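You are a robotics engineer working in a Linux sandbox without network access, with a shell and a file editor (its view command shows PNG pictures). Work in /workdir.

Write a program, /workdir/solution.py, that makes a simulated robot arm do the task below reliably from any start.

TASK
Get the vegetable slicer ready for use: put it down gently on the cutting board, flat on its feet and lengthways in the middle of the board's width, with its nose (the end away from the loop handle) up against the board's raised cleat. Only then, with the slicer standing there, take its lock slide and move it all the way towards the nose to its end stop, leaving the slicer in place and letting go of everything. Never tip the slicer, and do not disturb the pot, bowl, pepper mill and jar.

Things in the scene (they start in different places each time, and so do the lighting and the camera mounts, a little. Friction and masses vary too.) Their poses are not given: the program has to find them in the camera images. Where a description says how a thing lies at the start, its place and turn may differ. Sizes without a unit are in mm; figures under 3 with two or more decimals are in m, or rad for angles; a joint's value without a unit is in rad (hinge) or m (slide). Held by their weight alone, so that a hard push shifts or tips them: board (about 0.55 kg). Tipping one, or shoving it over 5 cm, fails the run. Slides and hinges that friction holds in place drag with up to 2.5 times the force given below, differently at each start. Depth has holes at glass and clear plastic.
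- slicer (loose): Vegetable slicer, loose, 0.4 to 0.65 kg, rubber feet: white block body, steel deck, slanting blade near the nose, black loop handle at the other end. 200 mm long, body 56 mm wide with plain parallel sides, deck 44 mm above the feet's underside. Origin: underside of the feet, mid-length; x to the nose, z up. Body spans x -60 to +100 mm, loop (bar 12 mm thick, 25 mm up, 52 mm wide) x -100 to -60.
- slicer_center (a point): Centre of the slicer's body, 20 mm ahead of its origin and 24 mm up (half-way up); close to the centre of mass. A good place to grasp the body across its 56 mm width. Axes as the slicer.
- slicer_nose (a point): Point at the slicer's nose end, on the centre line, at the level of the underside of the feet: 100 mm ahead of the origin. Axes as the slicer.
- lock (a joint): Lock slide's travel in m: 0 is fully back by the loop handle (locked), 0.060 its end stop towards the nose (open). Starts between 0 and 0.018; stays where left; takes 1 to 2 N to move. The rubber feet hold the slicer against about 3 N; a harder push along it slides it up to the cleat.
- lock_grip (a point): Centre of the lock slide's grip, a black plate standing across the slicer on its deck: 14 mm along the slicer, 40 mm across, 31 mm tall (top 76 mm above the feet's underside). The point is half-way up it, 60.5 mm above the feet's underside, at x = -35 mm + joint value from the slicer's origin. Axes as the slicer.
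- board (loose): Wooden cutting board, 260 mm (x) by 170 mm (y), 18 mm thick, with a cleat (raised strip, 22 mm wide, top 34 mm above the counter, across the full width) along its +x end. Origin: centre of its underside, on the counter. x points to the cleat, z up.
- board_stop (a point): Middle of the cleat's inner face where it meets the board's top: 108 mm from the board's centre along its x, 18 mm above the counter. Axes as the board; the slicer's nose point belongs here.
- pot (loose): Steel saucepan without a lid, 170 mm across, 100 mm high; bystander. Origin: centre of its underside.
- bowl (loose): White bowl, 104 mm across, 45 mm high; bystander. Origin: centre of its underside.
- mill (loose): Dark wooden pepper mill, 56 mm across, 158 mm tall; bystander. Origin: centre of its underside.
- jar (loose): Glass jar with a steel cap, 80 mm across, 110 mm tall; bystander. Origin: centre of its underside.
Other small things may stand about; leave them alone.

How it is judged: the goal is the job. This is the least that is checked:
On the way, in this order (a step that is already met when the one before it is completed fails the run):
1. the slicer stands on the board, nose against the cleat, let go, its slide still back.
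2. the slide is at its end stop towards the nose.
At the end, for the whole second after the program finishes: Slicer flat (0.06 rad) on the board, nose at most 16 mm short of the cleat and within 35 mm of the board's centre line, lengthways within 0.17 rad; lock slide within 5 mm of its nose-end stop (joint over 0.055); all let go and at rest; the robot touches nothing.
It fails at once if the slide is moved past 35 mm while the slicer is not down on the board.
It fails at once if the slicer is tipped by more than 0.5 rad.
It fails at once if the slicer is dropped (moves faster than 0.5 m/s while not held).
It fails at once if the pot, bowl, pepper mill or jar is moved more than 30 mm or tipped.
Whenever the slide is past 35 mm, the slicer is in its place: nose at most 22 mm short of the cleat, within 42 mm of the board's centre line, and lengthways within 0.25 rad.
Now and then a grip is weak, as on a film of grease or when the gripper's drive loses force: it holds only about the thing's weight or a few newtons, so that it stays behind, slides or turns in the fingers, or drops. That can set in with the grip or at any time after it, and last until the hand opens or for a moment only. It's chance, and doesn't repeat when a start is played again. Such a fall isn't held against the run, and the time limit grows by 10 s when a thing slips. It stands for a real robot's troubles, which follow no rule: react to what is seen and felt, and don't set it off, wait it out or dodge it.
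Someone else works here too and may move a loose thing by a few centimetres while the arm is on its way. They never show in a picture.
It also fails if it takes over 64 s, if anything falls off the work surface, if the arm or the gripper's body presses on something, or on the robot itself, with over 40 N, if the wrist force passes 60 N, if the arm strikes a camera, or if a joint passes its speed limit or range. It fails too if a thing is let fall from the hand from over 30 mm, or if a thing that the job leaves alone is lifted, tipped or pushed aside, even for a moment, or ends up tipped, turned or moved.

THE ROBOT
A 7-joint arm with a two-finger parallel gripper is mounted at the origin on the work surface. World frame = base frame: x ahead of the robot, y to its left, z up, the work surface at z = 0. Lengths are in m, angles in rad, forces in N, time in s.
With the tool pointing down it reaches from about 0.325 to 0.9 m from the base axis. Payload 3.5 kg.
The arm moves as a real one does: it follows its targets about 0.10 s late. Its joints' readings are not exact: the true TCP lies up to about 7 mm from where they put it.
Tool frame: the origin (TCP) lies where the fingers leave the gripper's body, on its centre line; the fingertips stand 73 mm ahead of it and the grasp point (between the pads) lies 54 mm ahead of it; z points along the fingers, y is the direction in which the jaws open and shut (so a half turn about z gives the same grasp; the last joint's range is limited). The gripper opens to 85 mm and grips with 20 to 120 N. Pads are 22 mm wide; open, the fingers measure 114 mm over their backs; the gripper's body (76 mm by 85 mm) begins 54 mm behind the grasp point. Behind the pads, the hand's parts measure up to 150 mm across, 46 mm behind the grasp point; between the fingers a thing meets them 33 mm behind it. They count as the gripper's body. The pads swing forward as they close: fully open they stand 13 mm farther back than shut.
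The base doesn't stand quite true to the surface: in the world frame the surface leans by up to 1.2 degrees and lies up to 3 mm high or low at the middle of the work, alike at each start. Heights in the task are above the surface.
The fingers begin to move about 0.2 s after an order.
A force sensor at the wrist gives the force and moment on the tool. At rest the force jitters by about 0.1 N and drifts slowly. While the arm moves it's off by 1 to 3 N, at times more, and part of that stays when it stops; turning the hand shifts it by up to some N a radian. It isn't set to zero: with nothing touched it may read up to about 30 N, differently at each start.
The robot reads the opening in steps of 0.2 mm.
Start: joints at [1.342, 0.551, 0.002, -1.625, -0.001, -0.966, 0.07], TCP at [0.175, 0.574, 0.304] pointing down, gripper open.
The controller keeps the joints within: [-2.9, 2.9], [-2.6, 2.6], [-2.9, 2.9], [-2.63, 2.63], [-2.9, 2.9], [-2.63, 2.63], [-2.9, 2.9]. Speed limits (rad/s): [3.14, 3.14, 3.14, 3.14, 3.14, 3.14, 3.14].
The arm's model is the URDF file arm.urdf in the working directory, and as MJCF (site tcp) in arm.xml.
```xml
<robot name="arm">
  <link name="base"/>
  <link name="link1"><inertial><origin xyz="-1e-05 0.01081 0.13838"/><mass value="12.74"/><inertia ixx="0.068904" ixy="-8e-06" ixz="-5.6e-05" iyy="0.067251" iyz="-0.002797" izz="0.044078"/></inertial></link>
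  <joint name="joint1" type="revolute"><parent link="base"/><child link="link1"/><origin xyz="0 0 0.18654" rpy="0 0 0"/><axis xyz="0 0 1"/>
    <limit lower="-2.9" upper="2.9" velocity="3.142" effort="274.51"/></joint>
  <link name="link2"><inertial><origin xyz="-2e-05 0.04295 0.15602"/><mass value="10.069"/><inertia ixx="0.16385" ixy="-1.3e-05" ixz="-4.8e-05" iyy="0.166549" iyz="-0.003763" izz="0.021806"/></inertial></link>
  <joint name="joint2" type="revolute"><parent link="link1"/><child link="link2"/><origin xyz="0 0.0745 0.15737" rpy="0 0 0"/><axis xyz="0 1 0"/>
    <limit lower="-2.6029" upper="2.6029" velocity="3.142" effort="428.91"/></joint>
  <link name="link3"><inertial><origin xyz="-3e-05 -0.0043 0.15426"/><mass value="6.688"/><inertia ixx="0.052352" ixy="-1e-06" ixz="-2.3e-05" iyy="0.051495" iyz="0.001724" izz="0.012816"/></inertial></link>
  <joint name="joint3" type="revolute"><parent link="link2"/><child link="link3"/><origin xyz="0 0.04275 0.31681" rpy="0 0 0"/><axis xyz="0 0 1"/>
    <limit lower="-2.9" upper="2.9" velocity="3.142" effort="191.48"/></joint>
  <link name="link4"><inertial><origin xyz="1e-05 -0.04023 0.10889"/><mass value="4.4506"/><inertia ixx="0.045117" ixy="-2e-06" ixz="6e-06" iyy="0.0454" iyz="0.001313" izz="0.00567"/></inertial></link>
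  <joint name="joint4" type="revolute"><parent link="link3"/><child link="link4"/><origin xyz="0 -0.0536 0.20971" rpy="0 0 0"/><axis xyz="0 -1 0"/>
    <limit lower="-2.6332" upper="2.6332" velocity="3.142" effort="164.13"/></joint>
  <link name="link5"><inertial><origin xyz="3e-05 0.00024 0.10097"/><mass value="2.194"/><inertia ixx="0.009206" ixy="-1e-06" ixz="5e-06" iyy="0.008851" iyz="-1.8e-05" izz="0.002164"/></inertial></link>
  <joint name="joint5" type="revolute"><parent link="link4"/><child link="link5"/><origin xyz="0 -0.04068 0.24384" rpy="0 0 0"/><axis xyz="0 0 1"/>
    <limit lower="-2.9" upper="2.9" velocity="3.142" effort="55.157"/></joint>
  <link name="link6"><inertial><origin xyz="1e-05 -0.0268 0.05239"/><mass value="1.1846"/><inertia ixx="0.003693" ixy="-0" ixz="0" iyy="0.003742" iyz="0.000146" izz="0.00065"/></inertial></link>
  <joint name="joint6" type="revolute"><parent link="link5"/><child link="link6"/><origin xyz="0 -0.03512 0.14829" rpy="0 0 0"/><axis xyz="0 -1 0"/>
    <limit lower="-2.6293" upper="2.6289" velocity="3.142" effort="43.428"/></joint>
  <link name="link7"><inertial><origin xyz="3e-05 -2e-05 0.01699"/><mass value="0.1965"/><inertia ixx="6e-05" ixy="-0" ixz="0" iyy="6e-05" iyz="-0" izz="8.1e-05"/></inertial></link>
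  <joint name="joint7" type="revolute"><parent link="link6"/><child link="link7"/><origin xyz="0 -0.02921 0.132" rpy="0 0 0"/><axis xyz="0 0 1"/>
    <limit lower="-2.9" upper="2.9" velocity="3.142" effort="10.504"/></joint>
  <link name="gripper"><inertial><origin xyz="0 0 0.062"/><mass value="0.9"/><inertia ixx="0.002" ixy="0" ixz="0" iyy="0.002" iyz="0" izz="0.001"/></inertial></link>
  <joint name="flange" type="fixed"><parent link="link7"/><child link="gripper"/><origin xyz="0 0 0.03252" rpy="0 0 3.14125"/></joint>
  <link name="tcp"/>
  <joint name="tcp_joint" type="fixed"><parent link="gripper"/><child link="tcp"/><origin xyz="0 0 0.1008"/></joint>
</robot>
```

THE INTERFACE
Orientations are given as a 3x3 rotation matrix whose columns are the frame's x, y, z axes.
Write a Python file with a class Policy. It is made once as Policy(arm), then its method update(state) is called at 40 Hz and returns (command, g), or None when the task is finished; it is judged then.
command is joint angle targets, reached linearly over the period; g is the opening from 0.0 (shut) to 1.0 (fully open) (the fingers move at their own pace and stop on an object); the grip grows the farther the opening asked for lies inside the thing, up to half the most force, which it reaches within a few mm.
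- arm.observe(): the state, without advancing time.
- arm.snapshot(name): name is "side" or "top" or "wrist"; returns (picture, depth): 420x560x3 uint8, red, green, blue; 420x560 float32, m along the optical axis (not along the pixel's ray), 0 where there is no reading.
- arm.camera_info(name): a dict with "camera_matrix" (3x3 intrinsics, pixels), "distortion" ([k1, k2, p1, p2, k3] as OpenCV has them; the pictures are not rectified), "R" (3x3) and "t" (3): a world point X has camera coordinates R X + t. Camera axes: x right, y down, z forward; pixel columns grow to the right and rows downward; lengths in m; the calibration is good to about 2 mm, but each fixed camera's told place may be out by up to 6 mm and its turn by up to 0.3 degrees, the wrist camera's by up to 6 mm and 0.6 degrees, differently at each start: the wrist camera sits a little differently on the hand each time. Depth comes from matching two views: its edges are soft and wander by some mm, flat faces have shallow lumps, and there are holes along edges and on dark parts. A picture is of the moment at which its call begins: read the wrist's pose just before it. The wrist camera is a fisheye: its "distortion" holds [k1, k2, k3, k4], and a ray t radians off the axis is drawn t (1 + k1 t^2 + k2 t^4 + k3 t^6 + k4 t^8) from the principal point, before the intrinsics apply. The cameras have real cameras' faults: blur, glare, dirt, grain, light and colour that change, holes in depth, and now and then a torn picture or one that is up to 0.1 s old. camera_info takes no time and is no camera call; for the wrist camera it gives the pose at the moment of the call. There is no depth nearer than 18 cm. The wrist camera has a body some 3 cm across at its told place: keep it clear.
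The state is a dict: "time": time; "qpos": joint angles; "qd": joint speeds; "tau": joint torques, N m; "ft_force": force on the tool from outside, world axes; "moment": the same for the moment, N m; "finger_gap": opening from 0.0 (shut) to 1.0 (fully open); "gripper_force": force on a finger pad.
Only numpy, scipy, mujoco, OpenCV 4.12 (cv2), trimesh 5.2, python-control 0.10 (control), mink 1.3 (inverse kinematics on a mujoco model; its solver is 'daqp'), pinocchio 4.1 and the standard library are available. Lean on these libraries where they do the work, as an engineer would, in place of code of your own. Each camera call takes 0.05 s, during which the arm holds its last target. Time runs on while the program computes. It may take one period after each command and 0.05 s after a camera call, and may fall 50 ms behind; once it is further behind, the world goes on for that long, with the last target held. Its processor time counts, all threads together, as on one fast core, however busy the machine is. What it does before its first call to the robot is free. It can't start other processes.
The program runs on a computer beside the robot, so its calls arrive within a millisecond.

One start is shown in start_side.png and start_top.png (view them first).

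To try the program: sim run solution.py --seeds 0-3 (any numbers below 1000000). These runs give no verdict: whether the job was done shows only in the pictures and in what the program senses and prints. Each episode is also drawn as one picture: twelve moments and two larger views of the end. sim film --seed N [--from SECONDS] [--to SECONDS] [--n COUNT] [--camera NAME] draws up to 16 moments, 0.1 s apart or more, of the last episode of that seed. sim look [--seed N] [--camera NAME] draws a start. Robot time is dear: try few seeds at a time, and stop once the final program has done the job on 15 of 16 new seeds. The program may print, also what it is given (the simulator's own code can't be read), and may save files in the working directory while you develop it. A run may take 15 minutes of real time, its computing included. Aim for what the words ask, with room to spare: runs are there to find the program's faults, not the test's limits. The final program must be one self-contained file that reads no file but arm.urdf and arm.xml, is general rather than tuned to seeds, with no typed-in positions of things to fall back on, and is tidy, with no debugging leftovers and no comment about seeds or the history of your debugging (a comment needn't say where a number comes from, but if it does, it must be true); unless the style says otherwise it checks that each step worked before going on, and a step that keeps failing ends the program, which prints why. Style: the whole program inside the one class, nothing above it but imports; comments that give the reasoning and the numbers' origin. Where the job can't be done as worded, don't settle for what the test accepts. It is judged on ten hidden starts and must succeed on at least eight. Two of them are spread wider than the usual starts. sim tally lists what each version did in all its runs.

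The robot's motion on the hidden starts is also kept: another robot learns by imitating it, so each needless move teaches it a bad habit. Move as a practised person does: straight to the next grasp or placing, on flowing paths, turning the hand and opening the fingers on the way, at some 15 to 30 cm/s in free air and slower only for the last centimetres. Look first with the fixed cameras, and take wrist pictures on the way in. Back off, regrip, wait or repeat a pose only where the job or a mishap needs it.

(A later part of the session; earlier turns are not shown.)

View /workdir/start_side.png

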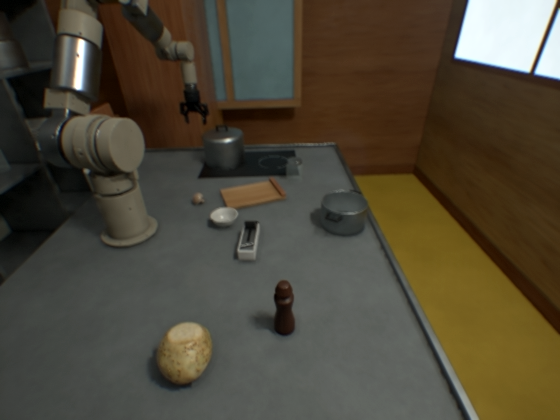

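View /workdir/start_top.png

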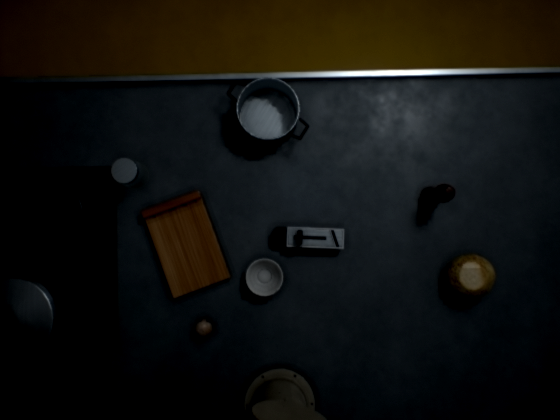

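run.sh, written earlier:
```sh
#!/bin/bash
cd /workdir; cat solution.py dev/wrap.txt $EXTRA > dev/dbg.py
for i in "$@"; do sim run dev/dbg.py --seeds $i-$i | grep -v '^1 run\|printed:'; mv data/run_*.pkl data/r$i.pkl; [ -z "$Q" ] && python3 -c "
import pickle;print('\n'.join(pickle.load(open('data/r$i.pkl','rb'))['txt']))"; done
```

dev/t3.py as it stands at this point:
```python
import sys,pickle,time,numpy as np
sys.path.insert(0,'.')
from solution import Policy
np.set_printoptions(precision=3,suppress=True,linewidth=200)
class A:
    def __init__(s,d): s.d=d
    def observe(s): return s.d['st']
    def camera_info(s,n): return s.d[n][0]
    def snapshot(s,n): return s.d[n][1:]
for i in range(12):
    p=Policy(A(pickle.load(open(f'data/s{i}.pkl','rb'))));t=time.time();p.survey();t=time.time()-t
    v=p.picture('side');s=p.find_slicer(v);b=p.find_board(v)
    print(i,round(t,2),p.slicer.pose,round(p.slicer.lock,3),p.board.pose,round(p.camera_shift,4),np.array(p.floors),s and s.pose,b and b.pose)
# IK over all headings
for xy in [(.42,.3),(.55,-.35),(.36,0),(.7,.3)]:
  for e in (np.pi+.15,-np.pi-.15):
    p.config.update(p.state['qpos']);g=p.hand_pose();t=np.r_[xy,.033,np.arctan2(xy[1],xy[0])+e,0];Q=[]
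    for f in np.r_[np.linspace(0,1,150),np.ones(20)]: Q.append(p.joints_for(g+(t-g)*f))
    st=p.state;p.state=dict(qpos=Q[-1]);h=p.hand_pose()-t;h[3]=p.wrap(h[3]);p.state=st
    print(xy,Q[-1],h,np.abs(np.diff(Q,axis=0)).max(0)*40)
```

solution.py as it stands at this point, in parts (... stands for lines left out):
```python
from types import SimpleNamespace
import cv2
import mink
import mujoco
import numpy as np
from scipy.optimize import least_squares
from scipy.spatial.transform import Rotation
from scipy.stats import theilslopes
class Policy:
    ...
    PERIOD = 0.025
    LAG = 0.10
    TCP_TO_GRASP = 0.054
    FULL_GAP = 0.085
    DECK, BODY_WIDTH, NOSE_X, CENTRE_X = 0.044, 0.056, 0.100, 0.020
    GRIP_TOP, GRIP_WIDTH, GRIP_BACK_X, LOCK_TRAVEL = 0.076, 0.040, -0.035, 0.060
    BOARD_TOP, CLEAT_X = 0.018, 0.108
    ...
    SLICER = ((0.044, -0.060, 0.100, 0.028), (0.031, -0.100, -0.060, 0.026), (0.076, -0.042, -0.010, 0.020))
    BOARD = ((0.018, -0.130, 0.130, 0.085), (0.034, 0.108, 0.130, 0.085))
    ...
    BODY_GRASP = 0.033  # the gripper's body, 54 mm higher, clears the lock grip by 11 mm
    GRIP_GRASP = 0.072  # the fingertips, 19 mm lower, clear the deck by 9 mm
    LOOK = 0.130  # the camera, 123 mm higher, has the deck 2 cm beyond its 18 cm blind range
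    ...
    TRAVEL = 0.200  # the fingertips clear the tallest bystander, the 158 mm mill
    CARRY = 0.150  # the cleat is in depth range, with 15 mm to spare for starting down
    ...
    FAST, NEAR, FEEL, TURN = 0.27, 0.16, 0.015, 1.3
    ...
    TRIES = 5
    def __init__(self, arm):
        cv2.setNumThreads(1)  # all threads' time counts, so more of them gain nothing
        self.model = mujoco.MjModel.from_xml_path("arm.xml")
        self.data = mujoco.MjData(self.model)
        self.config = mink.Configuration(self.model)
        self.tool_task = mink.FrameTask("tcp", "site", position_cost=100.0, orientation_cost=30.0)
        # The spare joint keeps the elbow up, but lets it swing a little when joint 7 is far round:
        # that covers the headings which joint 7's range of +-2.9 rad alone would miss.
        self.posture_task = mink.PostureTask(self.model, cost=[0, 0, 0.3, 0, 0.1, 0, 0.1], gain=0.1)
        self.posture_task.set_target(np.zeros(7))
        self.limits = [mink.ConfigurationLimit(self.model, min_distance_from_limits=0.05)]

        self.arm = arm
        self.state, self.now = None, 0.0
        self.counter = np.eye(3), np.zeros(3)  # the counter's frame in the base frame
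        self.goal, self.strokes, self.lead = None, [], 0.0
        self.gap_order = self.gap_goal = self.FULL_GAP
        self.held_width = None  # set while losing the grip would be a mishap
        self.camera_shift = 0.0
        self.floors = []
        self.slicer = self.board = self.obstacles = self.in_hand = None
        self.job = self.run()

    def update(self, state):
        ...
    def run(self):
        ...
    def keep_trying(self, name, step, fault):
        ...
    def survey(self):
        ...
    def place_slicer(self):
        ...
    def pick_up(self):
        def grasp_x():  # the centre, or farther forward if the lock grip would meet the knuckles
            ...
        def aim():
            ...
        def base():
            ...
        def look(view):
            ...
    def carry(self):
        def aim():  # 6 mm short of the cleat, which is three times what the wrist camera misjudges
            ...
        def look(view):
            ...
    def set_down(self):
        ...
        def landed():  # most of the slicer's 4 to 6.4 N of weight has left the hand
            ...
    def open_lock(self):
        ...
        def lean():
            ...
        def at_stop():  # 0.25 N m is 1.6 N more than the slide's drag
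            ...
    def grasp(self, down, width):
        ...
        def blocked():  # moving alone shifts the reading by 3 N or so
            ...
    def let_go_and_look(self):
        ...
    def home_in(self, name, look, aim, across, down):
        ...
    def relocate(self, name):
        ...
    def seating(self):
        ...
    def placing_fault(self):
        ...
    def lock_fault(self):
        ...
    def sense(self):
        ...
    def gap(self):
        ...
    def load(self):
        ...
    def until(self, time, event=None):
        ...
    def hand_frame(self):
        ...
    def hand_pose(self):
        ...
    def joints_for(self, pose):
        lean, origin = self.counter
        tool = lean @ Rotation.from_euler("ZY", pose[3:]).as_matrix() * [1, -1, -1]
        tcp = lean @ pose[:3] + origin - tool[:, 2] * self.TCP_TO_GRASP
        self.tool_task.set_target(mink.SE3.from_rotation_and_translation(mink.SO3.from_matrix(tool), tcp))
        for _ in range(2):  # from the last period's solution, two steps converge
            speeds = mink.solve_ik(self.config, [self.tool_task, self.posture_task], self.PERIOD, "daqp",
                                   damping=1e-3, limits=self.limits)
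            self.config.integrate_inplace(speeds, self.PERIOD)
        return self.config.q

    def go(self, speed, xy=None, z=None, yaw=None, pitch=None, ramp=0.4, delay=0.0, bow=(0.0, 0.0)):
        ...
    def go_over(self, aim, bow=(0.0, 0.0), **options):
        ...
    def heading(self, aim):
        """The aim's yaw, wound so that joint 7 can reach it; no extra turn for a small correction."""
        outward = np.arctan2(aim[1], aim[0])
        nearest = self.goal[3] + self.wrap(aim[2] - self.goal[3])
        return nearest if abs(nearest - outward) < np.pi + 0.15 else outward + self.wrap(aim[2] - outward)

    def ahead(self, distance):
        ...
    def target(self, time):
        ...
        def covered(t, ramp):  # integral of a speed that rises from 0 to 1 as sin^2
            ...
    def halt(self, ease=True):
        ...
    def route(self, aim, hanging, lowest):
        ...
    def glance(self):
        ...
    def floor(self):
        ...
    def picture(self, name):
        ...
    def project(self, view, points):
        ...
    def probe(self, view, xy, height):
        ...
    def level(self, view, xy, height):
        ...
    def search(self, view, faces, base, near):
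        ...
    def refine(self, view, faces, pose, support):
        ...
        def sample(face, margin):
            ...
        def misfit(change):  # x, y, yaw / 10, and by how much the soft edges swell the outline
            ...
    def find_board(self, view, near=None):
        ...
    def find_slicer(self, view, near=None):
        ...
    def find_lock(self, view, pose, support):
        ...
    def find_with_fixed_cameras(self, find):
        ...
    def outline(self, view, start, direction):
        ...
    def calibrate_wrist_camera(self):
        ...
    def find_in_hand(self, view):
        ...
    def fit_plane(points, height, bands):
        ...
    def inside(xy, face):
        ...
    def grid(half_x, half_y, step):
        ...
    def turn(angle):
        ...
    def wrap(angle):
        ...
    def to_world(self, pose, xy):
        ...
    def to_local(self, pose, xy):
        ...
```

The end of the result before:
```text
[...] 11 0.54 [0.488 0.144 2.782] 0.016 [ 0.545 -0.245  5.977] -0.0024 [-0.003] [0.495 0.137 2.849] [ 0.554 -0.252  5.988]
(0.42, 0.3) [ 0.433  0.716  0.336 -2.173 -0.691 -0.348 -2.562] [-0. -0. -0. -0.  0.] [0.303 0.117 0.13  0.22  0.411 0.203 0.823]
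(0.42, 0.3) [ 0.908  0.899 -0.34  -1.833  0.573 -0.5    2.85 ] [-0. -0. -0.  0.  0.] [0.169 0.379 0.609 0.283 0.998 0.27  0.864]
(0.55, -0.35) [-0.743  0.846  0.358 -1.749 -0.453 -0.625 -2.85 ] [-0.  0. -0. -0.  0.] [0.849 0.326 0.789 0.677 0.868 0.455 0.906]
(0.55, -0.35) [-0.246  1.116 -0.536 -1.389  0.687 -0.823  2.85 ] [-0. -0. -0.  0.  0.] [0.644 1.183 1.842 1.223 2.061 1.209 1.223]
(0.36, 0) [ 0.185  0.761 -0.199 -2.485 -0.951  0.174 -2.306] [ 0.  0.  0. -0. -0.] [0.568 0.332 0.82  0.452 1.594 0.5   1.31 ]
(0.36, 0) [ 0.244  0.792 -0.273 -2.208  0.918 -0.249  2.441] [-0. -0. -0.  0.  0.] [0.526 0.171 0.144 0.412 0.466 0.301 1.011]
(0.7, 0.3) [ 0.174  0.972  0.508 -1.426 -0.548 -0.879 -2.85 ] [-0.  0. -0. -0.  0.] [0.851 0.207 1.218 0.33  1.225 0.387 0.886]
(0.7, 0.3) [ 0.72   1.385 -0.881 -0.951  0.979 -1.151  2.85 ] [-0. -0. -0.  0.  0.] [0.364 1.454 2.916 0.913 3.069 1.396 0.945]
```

```bash
cd /workdir; python3 - <<'E'
s=open('solution.py').read()
def rep(a,b):
    global s
    assert s.count(a)==1,a
    s=s.replace(a,b)
rep('''cost=[0, 0, 0.3, 0, 0.1, 0, 0.1], gain=0.1)
        self.posture_task.set_target(np.zeros(7))
        self.limits = [mink.ConfigurationLimit(self.model, min_distance_from_limits=0.05)]
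''','''cost=[0, 0, 0.3, 0, 0.1, 0, 0.35], gain=0.1)
        # Two solver steps a period at 1.25 rad/s each stay at 80% of the joints' speed limit.
        self.limits = [mink.ConfigurationLimit(self.model, min_distance_from_limits=0.04),
                       mink.VelocityLimit(self.model, {f"joint{i}": 1.25 for i in range(1, 8)})]
''')
rep('''        for _ in range(2):  # from the last''','''        self.posture_task.set_target(np.r_[np.zeros(6), np.clip(self.config.q[6], -2.1, 2.1)])
        for _ in range(2):  # from the last''')
rep('''        outward = np.arctan2(aim[1], aim[0])
        nearest = self.goal[3] + self.wrap(aim[2] - self.goal[3])
        return nearest if abs(nearest - outward) < np.pi + 0.15 else outward + self.wrap(aim[2] - outward)
''','''        change = self.wrap(aim[2] - self.goal[3])
        # The yaw at which joint 7 is at zero; the links' sideways offsets add up to 41 mm.
        middle = np.arctan2(aim[1], aim[0]) + np.arcsin(0.041 / np.linalg.norm(aim[:2]))
        if abs(change) < 0.5 and abs(self.goal[3] + change - middle) < np.pi + 0.15:
            return self.goal[3] + change
        return middle + self.wrap(aim[2] - middle)
''')
open('solution.py','w').write(s)
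E
sed -i 's/for e in (np.pi+.15,-np.pi-.15)/for e in (np.pi+.07,-np.pi+.07)/; s/range(12)/range(1)/' dev/t3.py; python3 dev/t3.py; dev/run.sh 1 6 11; python3 dev/plot.py 6
```

View /workdir/dev/plot.png

```text
0 0.35 [0.515 0.094 0.461] 0.016 [ 0.571 -0.222  0.179] -0.0022 [0.003] [0.512 0.082 0.503] [ 0.569 -0.228  0.176]
(0.42, 0.3) [ 0.375  0.718  0.404 -2.2   -0.804 -0.366 -2.377] [-0. -0. -0. -0.  0.] [0.467 0.125 0.413 0.351 0.738 0.228 0.806]
(0.42, 0.3) [ 0.967  0.958 -0.457 -1.789  0.736 -0.568  2.492] [-0. -0. -0.  0.  0.] [0.174 0.267 0.441 0.169 0.591 0.19  0.807]
(0.55, -0.35) [-0.868  0.845  0.537 -1.817 -0.661 -0.663 -2.588] [-0.  0. -0. -0.  0.] [0.776 0.345 0.409 0.772 0.488 0.46  0.906]
(0.55, -0.35) [-0.26   1.102 -0.497 -1.399  0.64  -0.803  2.662] [-0. -0. -0.  0.  0.] [0.71  0.545 0.541 0.811 0.611 0.538 0.966]
(0.36, 0) [ 0.175  0.76  -0.177 -2.484 -0.907  0.159 -2.263] [ 0.  0.  0. -0. -0.] [0.432 0.279 0.361 0.561 0.646 0.334 0.889]
(0.36, 0) [ 0.229  0.787 -0.243 -2.217  0.871 -0.228  2.27 ] [-0. -0. -0.  0.  0.] [0.481 0.242 0.524 0.381 0.574 0.296 0.929]
(0.7, 0.3) [ 0.144  0.977  0.558 -1.441 -0.598 -0.891 -2.734] [-0.  0. -0. -0.  0.] [0.543 0.23  0.448 0.297 0.485 0.251 0.866]
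(0.7, 0.3) [ 0.639  1.216 -0.47  -1.043  0.536 -0.987  2.818] [-0. -0. -0.  0.  0.] [0.263 0.359 0.426 0.475 0.493 0.252 0.843]
seed 1: ran (17.47 s, 0.62 s of it while the program computed)
  peaks (forces smoothed over 0.04 s; joint_speed as a share of its limit): {'wrist_N': 19.86, 'joint_speed': 0.43}
    Done: nose 0 mm from the cleat, 4 mm off the centre line, 0.01 rad askew, slide at 61 mm.
seed 1 drawn, picture: /workdir/pics/film_14_1.png
 0.10 S pose=[ 0.5286 -0.2934  1.3651] base=-0.0008 pitch=-0.0 tilt=0.0 lock=-0.0035 fl [] wide
 0.10 B pose=[ 0.4161  0.2495 -0.0664] fl []
 0.65 route [0. 0.] 0.218 shift 0.0031
 4.20 S pose=[ 0.5274 -0.3109  1.352 ] base=0.0003 pitch=-0.0047 tilt=0.0067 lock=-0.0015 fl [0.0004] 
 4.75 S pose=[ 0.5272 -0.3127  1.3531] base=0.0006 pitch=0.0019 tilt=0.0021 lock=0.0045 fl [-0.004] 
 6.12 route [-0. -0.] 0.147 shift 0.0031
 8.72 H nose=0.0816 feet=0.0277 pitch=-0.0
 8.72 B pose=[ 0.4177  0.2493 -0.1065] fl [-0.0002]
 9.15 H nose=0.0816 feet=0.033 pitch=-0.0
 9.15 B pose=[ 0.4187  0.2392 -0.0788] fl [-0.0002]
 9.57 H nose=0.0816 feet=0.033 pitch=-0.0
 9.57 B pose=[ 0.4191  0.2345 -0.0677] fl [-0.0001]
11.05 halt left [3.2 0.  0. ]
11.65 halt left [ 0.   0.  -8.5]
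12.68 B pose=[ 0.4199  0.2388 -0.0758] fl [-0.0002]
12.68 S pose=[ 0.4276  0.234  -0.0699] base=0.0184 pitch=-0.0053 tilt=0.007 lock=0.0025 fl [-0.0002] 
12.68 seat [0.     0.0036 0.0059]
12.68 seat [0.     0.0036 0.0059]
15.20 halt left [0.9 0.  0. ]
16.05 B pose=[ 0.4208  0.2388 -0.0743] fl [-0.0002]
16.05 S pose=[ 0.4289  0.2335 -0.0631] base=0.0184 pitch=-0.0054 tilt=0.0057 lock=0.0605 fl [-0.0002] 
seed 6: ran (14.65 s, 0.2 s of it while the program computed)
  peaks (forces smoothed over 0.04 s; joint_speed as a share of its limit): {'wrist_N': 17.79, 'joint_speed': 0.36}
    Done: nose 0 mm from the cleat, 1 mm off the centre line, 0.01 rad askew, slide at 62 mm.
seed 6 drawn, picture: /workdir/pics/film_15_6.png
 0.10 S pose=[0.4877 0.1668 2.1968] base=0.002 pitch=-0.0 tilt=0.0 lock=0.0025 fl [] wide
 0.10 B pose=[ 0.5673 -0.187   6.1467] fl []
 0.35 route [0. 0.] 0.221 shift -0.0031
 2.33 S pose=[0.4915 0.1656 2.2247] base=0.0004 pitch=-0.0046 tilt=0.0063 lock=0.0045 fl [0.0032] 
 2.83 S pose=[0.4921 0.165  2.224 ] base=0.0003 pitch=-0.0047 tilt=0.0049 lock=0.0045 fl [0.0032] 
 4.20 route [0. 0.] 0.153 shift -0.0031
 6.58 H nose=0.082 feet=0.033 pitch=-0.0
 6.58 B pose=[ 0.563 -0.191  6.142] fl [0.0025]
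 7.00 H nose=0.0816 feet=0.033 pitch=-0.0
 7.00 B pose=[ 0.5622 -0.1914  6.1423] fl [0.0006]
 8.70 halt left [ 0.3 -0.   0. ]
 8.97 halt left [  0.    0.  -13.4]
 9.97 B pose=[ 0.5648 -0.1912  6.1412] fl [0.0024]
 9.97 S pose=[ 0.5732 -0.1931 -0.1433] base=0.0183 pitch=-0.0055 tilt=0.0081 lock=0.0045 fl [0.0024] 
 9.97 seat [0.     0.0008 0.0014]
 9.97 seat [0.     0.0008 0.0014]
12.50 halt left [ 0.4 -0.   0. ]
13.35 B pose=[ 0.5656 -0.1915  6.1425] fl [0.0023]
13.35 S pose=[ 0.5742 -0.1932 -0.1503] base=0.0182 pitch=-0.0059 tilt=0.006 lock=0.0615 fl [0.0023] 
seed 11: ran (14.92 s, 0.45 s of it while the program computed)
  peaks (forces smoothed over 0.04 s; joint_speed as a share of its limit): {'wrist_N': 18.86, 'joint_speed': 0.46}
    Done: nose 5 mm from the cleat, 2 mm off the centre line, 0.00 rad askew, slide at 61 mm.
seed 11 drawn, picture: /workdir/pics/film_16_11.png
 0.10 S pose=[0.4884 0.1437 2.7817] base=0.0009 pitch=-0.0 tilt=0.0 lock=0.0155 fl [] wide
 0.10 B pose=[ 0.5447 -0.2448  5.9773] fl []
 0.54 route [0. 0.] 0.22 shift -0.0022
 2.59 S pose=[0.5156 0.1271 2.8634] base=0.0002 pitch=-0.0047 tilt=0.0126 lock=0.0115 fl [-0.0049] 
 3.17 S pose=[0.5001 0.1404 2.8162] base=0.0003 pitch=-0.0076 tilt=0.0108 lock=0.0125 fl [-0.0134] 
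 3.59 S pose=[0.4995 0.1406 2.8151] base=0.0005 pitch=-0.0016 tilt=0.0019 lock=0.0115 fl [-0.0032] 
 4.94 route [0. 0.] 0.147 shift -0.0022
 7.92 H nose=0.0808 feet=0.033 pitch=-0.0
 7.92 B pose=[ 0.5431 -0.2524  5.9794] fl [-0.0029]
 8.34 H nose=0.0808 feet=0.033 pitch=-0.0
 8.34 B pose=[ 0.5436 -0.2515  5.9809] fl [-0.0029]
 9.49 halt left [8.1 0.  0. ]
 9.57 halt left [  0.   0. -16.]
10.54 B pose=[ 0.5439 -0.2516  5.9807] fl [-0.0029]
10.54 S pose=[ 0.5455 -0.2543 -0.3028] base=0.0182 pitch=-0.008 tilt=0.0093 lock=0.0115 fl [-0.0029] 
10.54 seat [0.0057 0.0021 0.0003]
10.54 seat [0.0057 0.0021 0.0003]
12.72 halt left [3.6 0.  0. ]
13.57 B pose=[ 0.5442 -0.2529  5.9819] fl [-0.0029]
13.57 S pose=[ 0.5463 -0.2558 -0.3015] base=0.0185 pitch=-0.0039 tilt=0.0076 lock=0.0605 fl [-0.0029]
```

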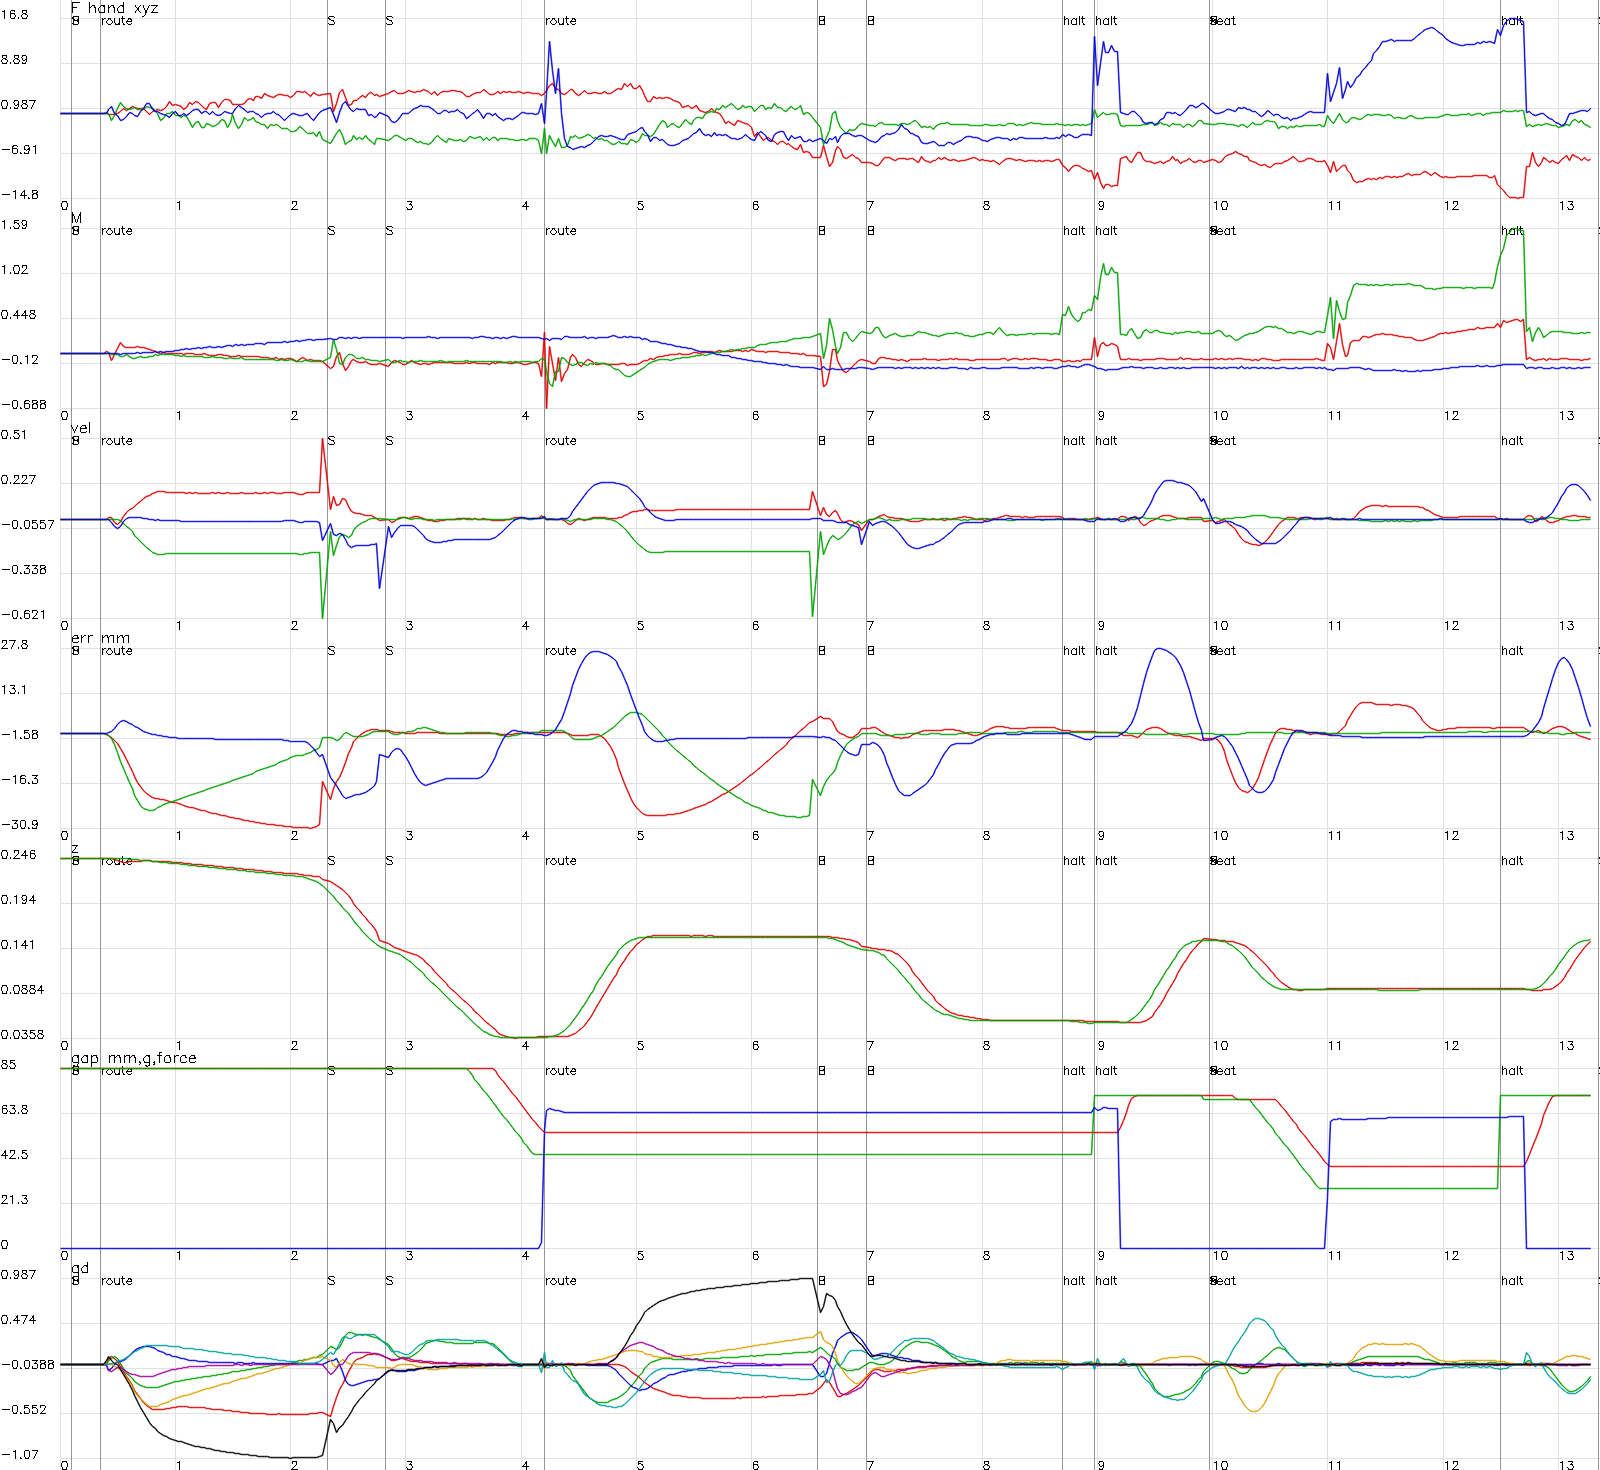

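```bash
cd /workdir; python3 dev/plot.py 11 7.5 13
```

View /workdir/dev/plot.png

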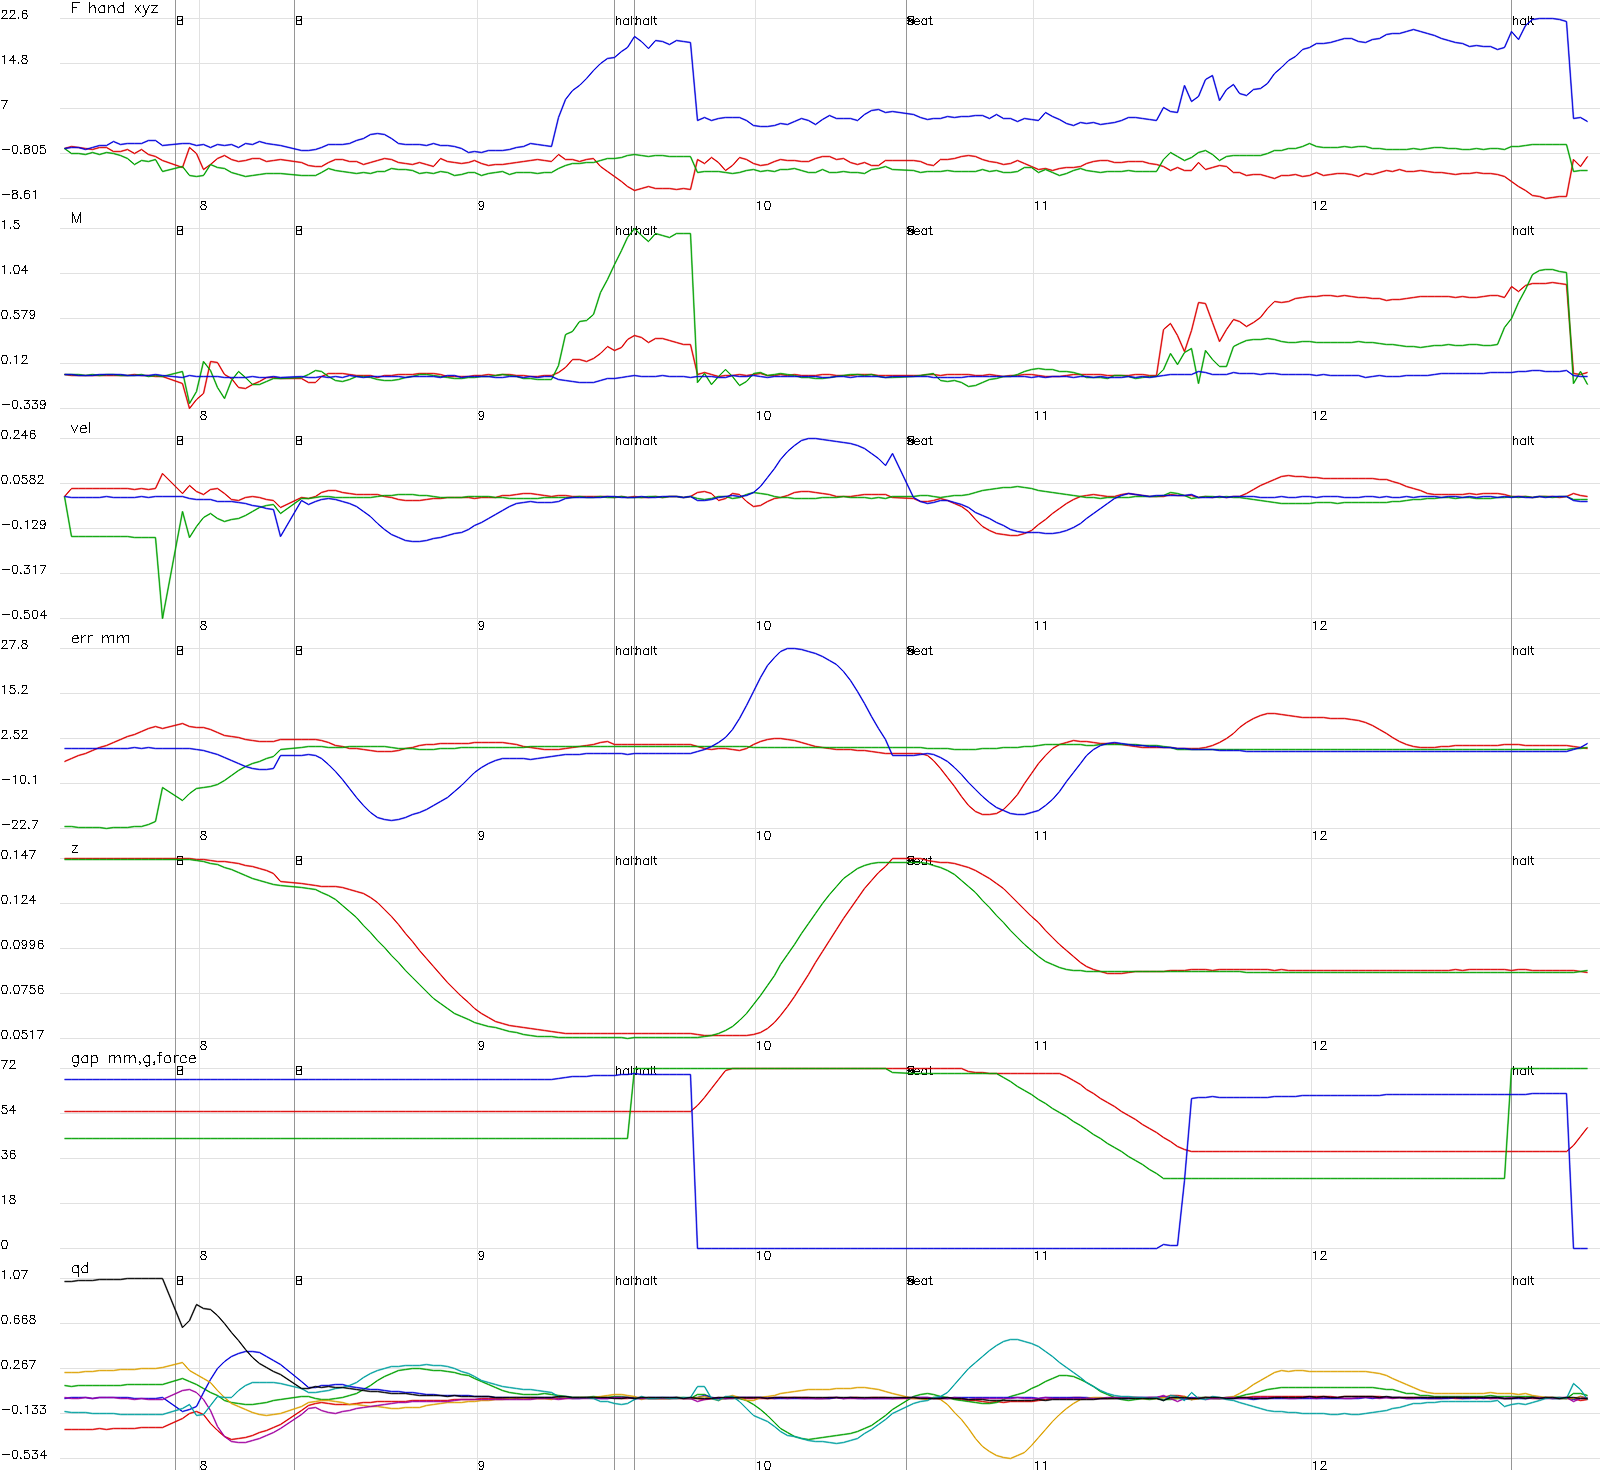

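```bash
cd /workdir; cat > dev/z.py <<'E'
import pickle,sys,numpy as np
np.set_printoptions(precision=4,suppress=True,linewidth=200)
for i in sys.argv[1:]:
    d=pickle.load(open(f'data/r{i}.pkl','rb'));L=d['log'];A={k:np.array([l[k] for l in L]) for k in L[0]}
    g=A['gripper_force']>40;a=np.argmax(g);b=a+np.argmin(g[a:])-1
    print(i,'grasp',A['here'][a],A['tg'][a,2],'release',A['here'][b],'dz-18mm',round((A['here'][b,2]-A['here'][a,2]-.018)*1e3,1),d['surface'][0][2,:2])
E
python3 dev/z.py 0 1 6 11
```

```text
0 grasp [ 0.5319  0.0979  0.0379  0.4752 -0.0011] 0.03684288582236283 release [ 0.5956 -0.2242  0.056   0.1821 -0.0001] dz-18mm 0.1 [0.0038 0.0037]
1 grasp [ 0.532  -0.2934  0.0313  1.3533  0.0024] 0.030484412887237633 release [ 0.4465  0.2331  0.0478 -0.0677 -0.0005] dz-18mm -1.5 [0.0059 0.0055]
6 grasp [ 0.4808  0.1813  0.0375  2.224  -0.0041] 0.036675815787248725 release [ 0.5918 -0.1958  0.0546 -0.1411  0.001 ] dz-18mm -1.0 [0.0088 0.0016]
11 grasp [ 0.4806  0.1463  0.0314  2.8143 -0.0006] 0.03039053992467189 release [ 0.5649 -0.2582  0.0538 -0.3021  0.0017] dz-18mm 4.4 [0.0065 0.0042]
```

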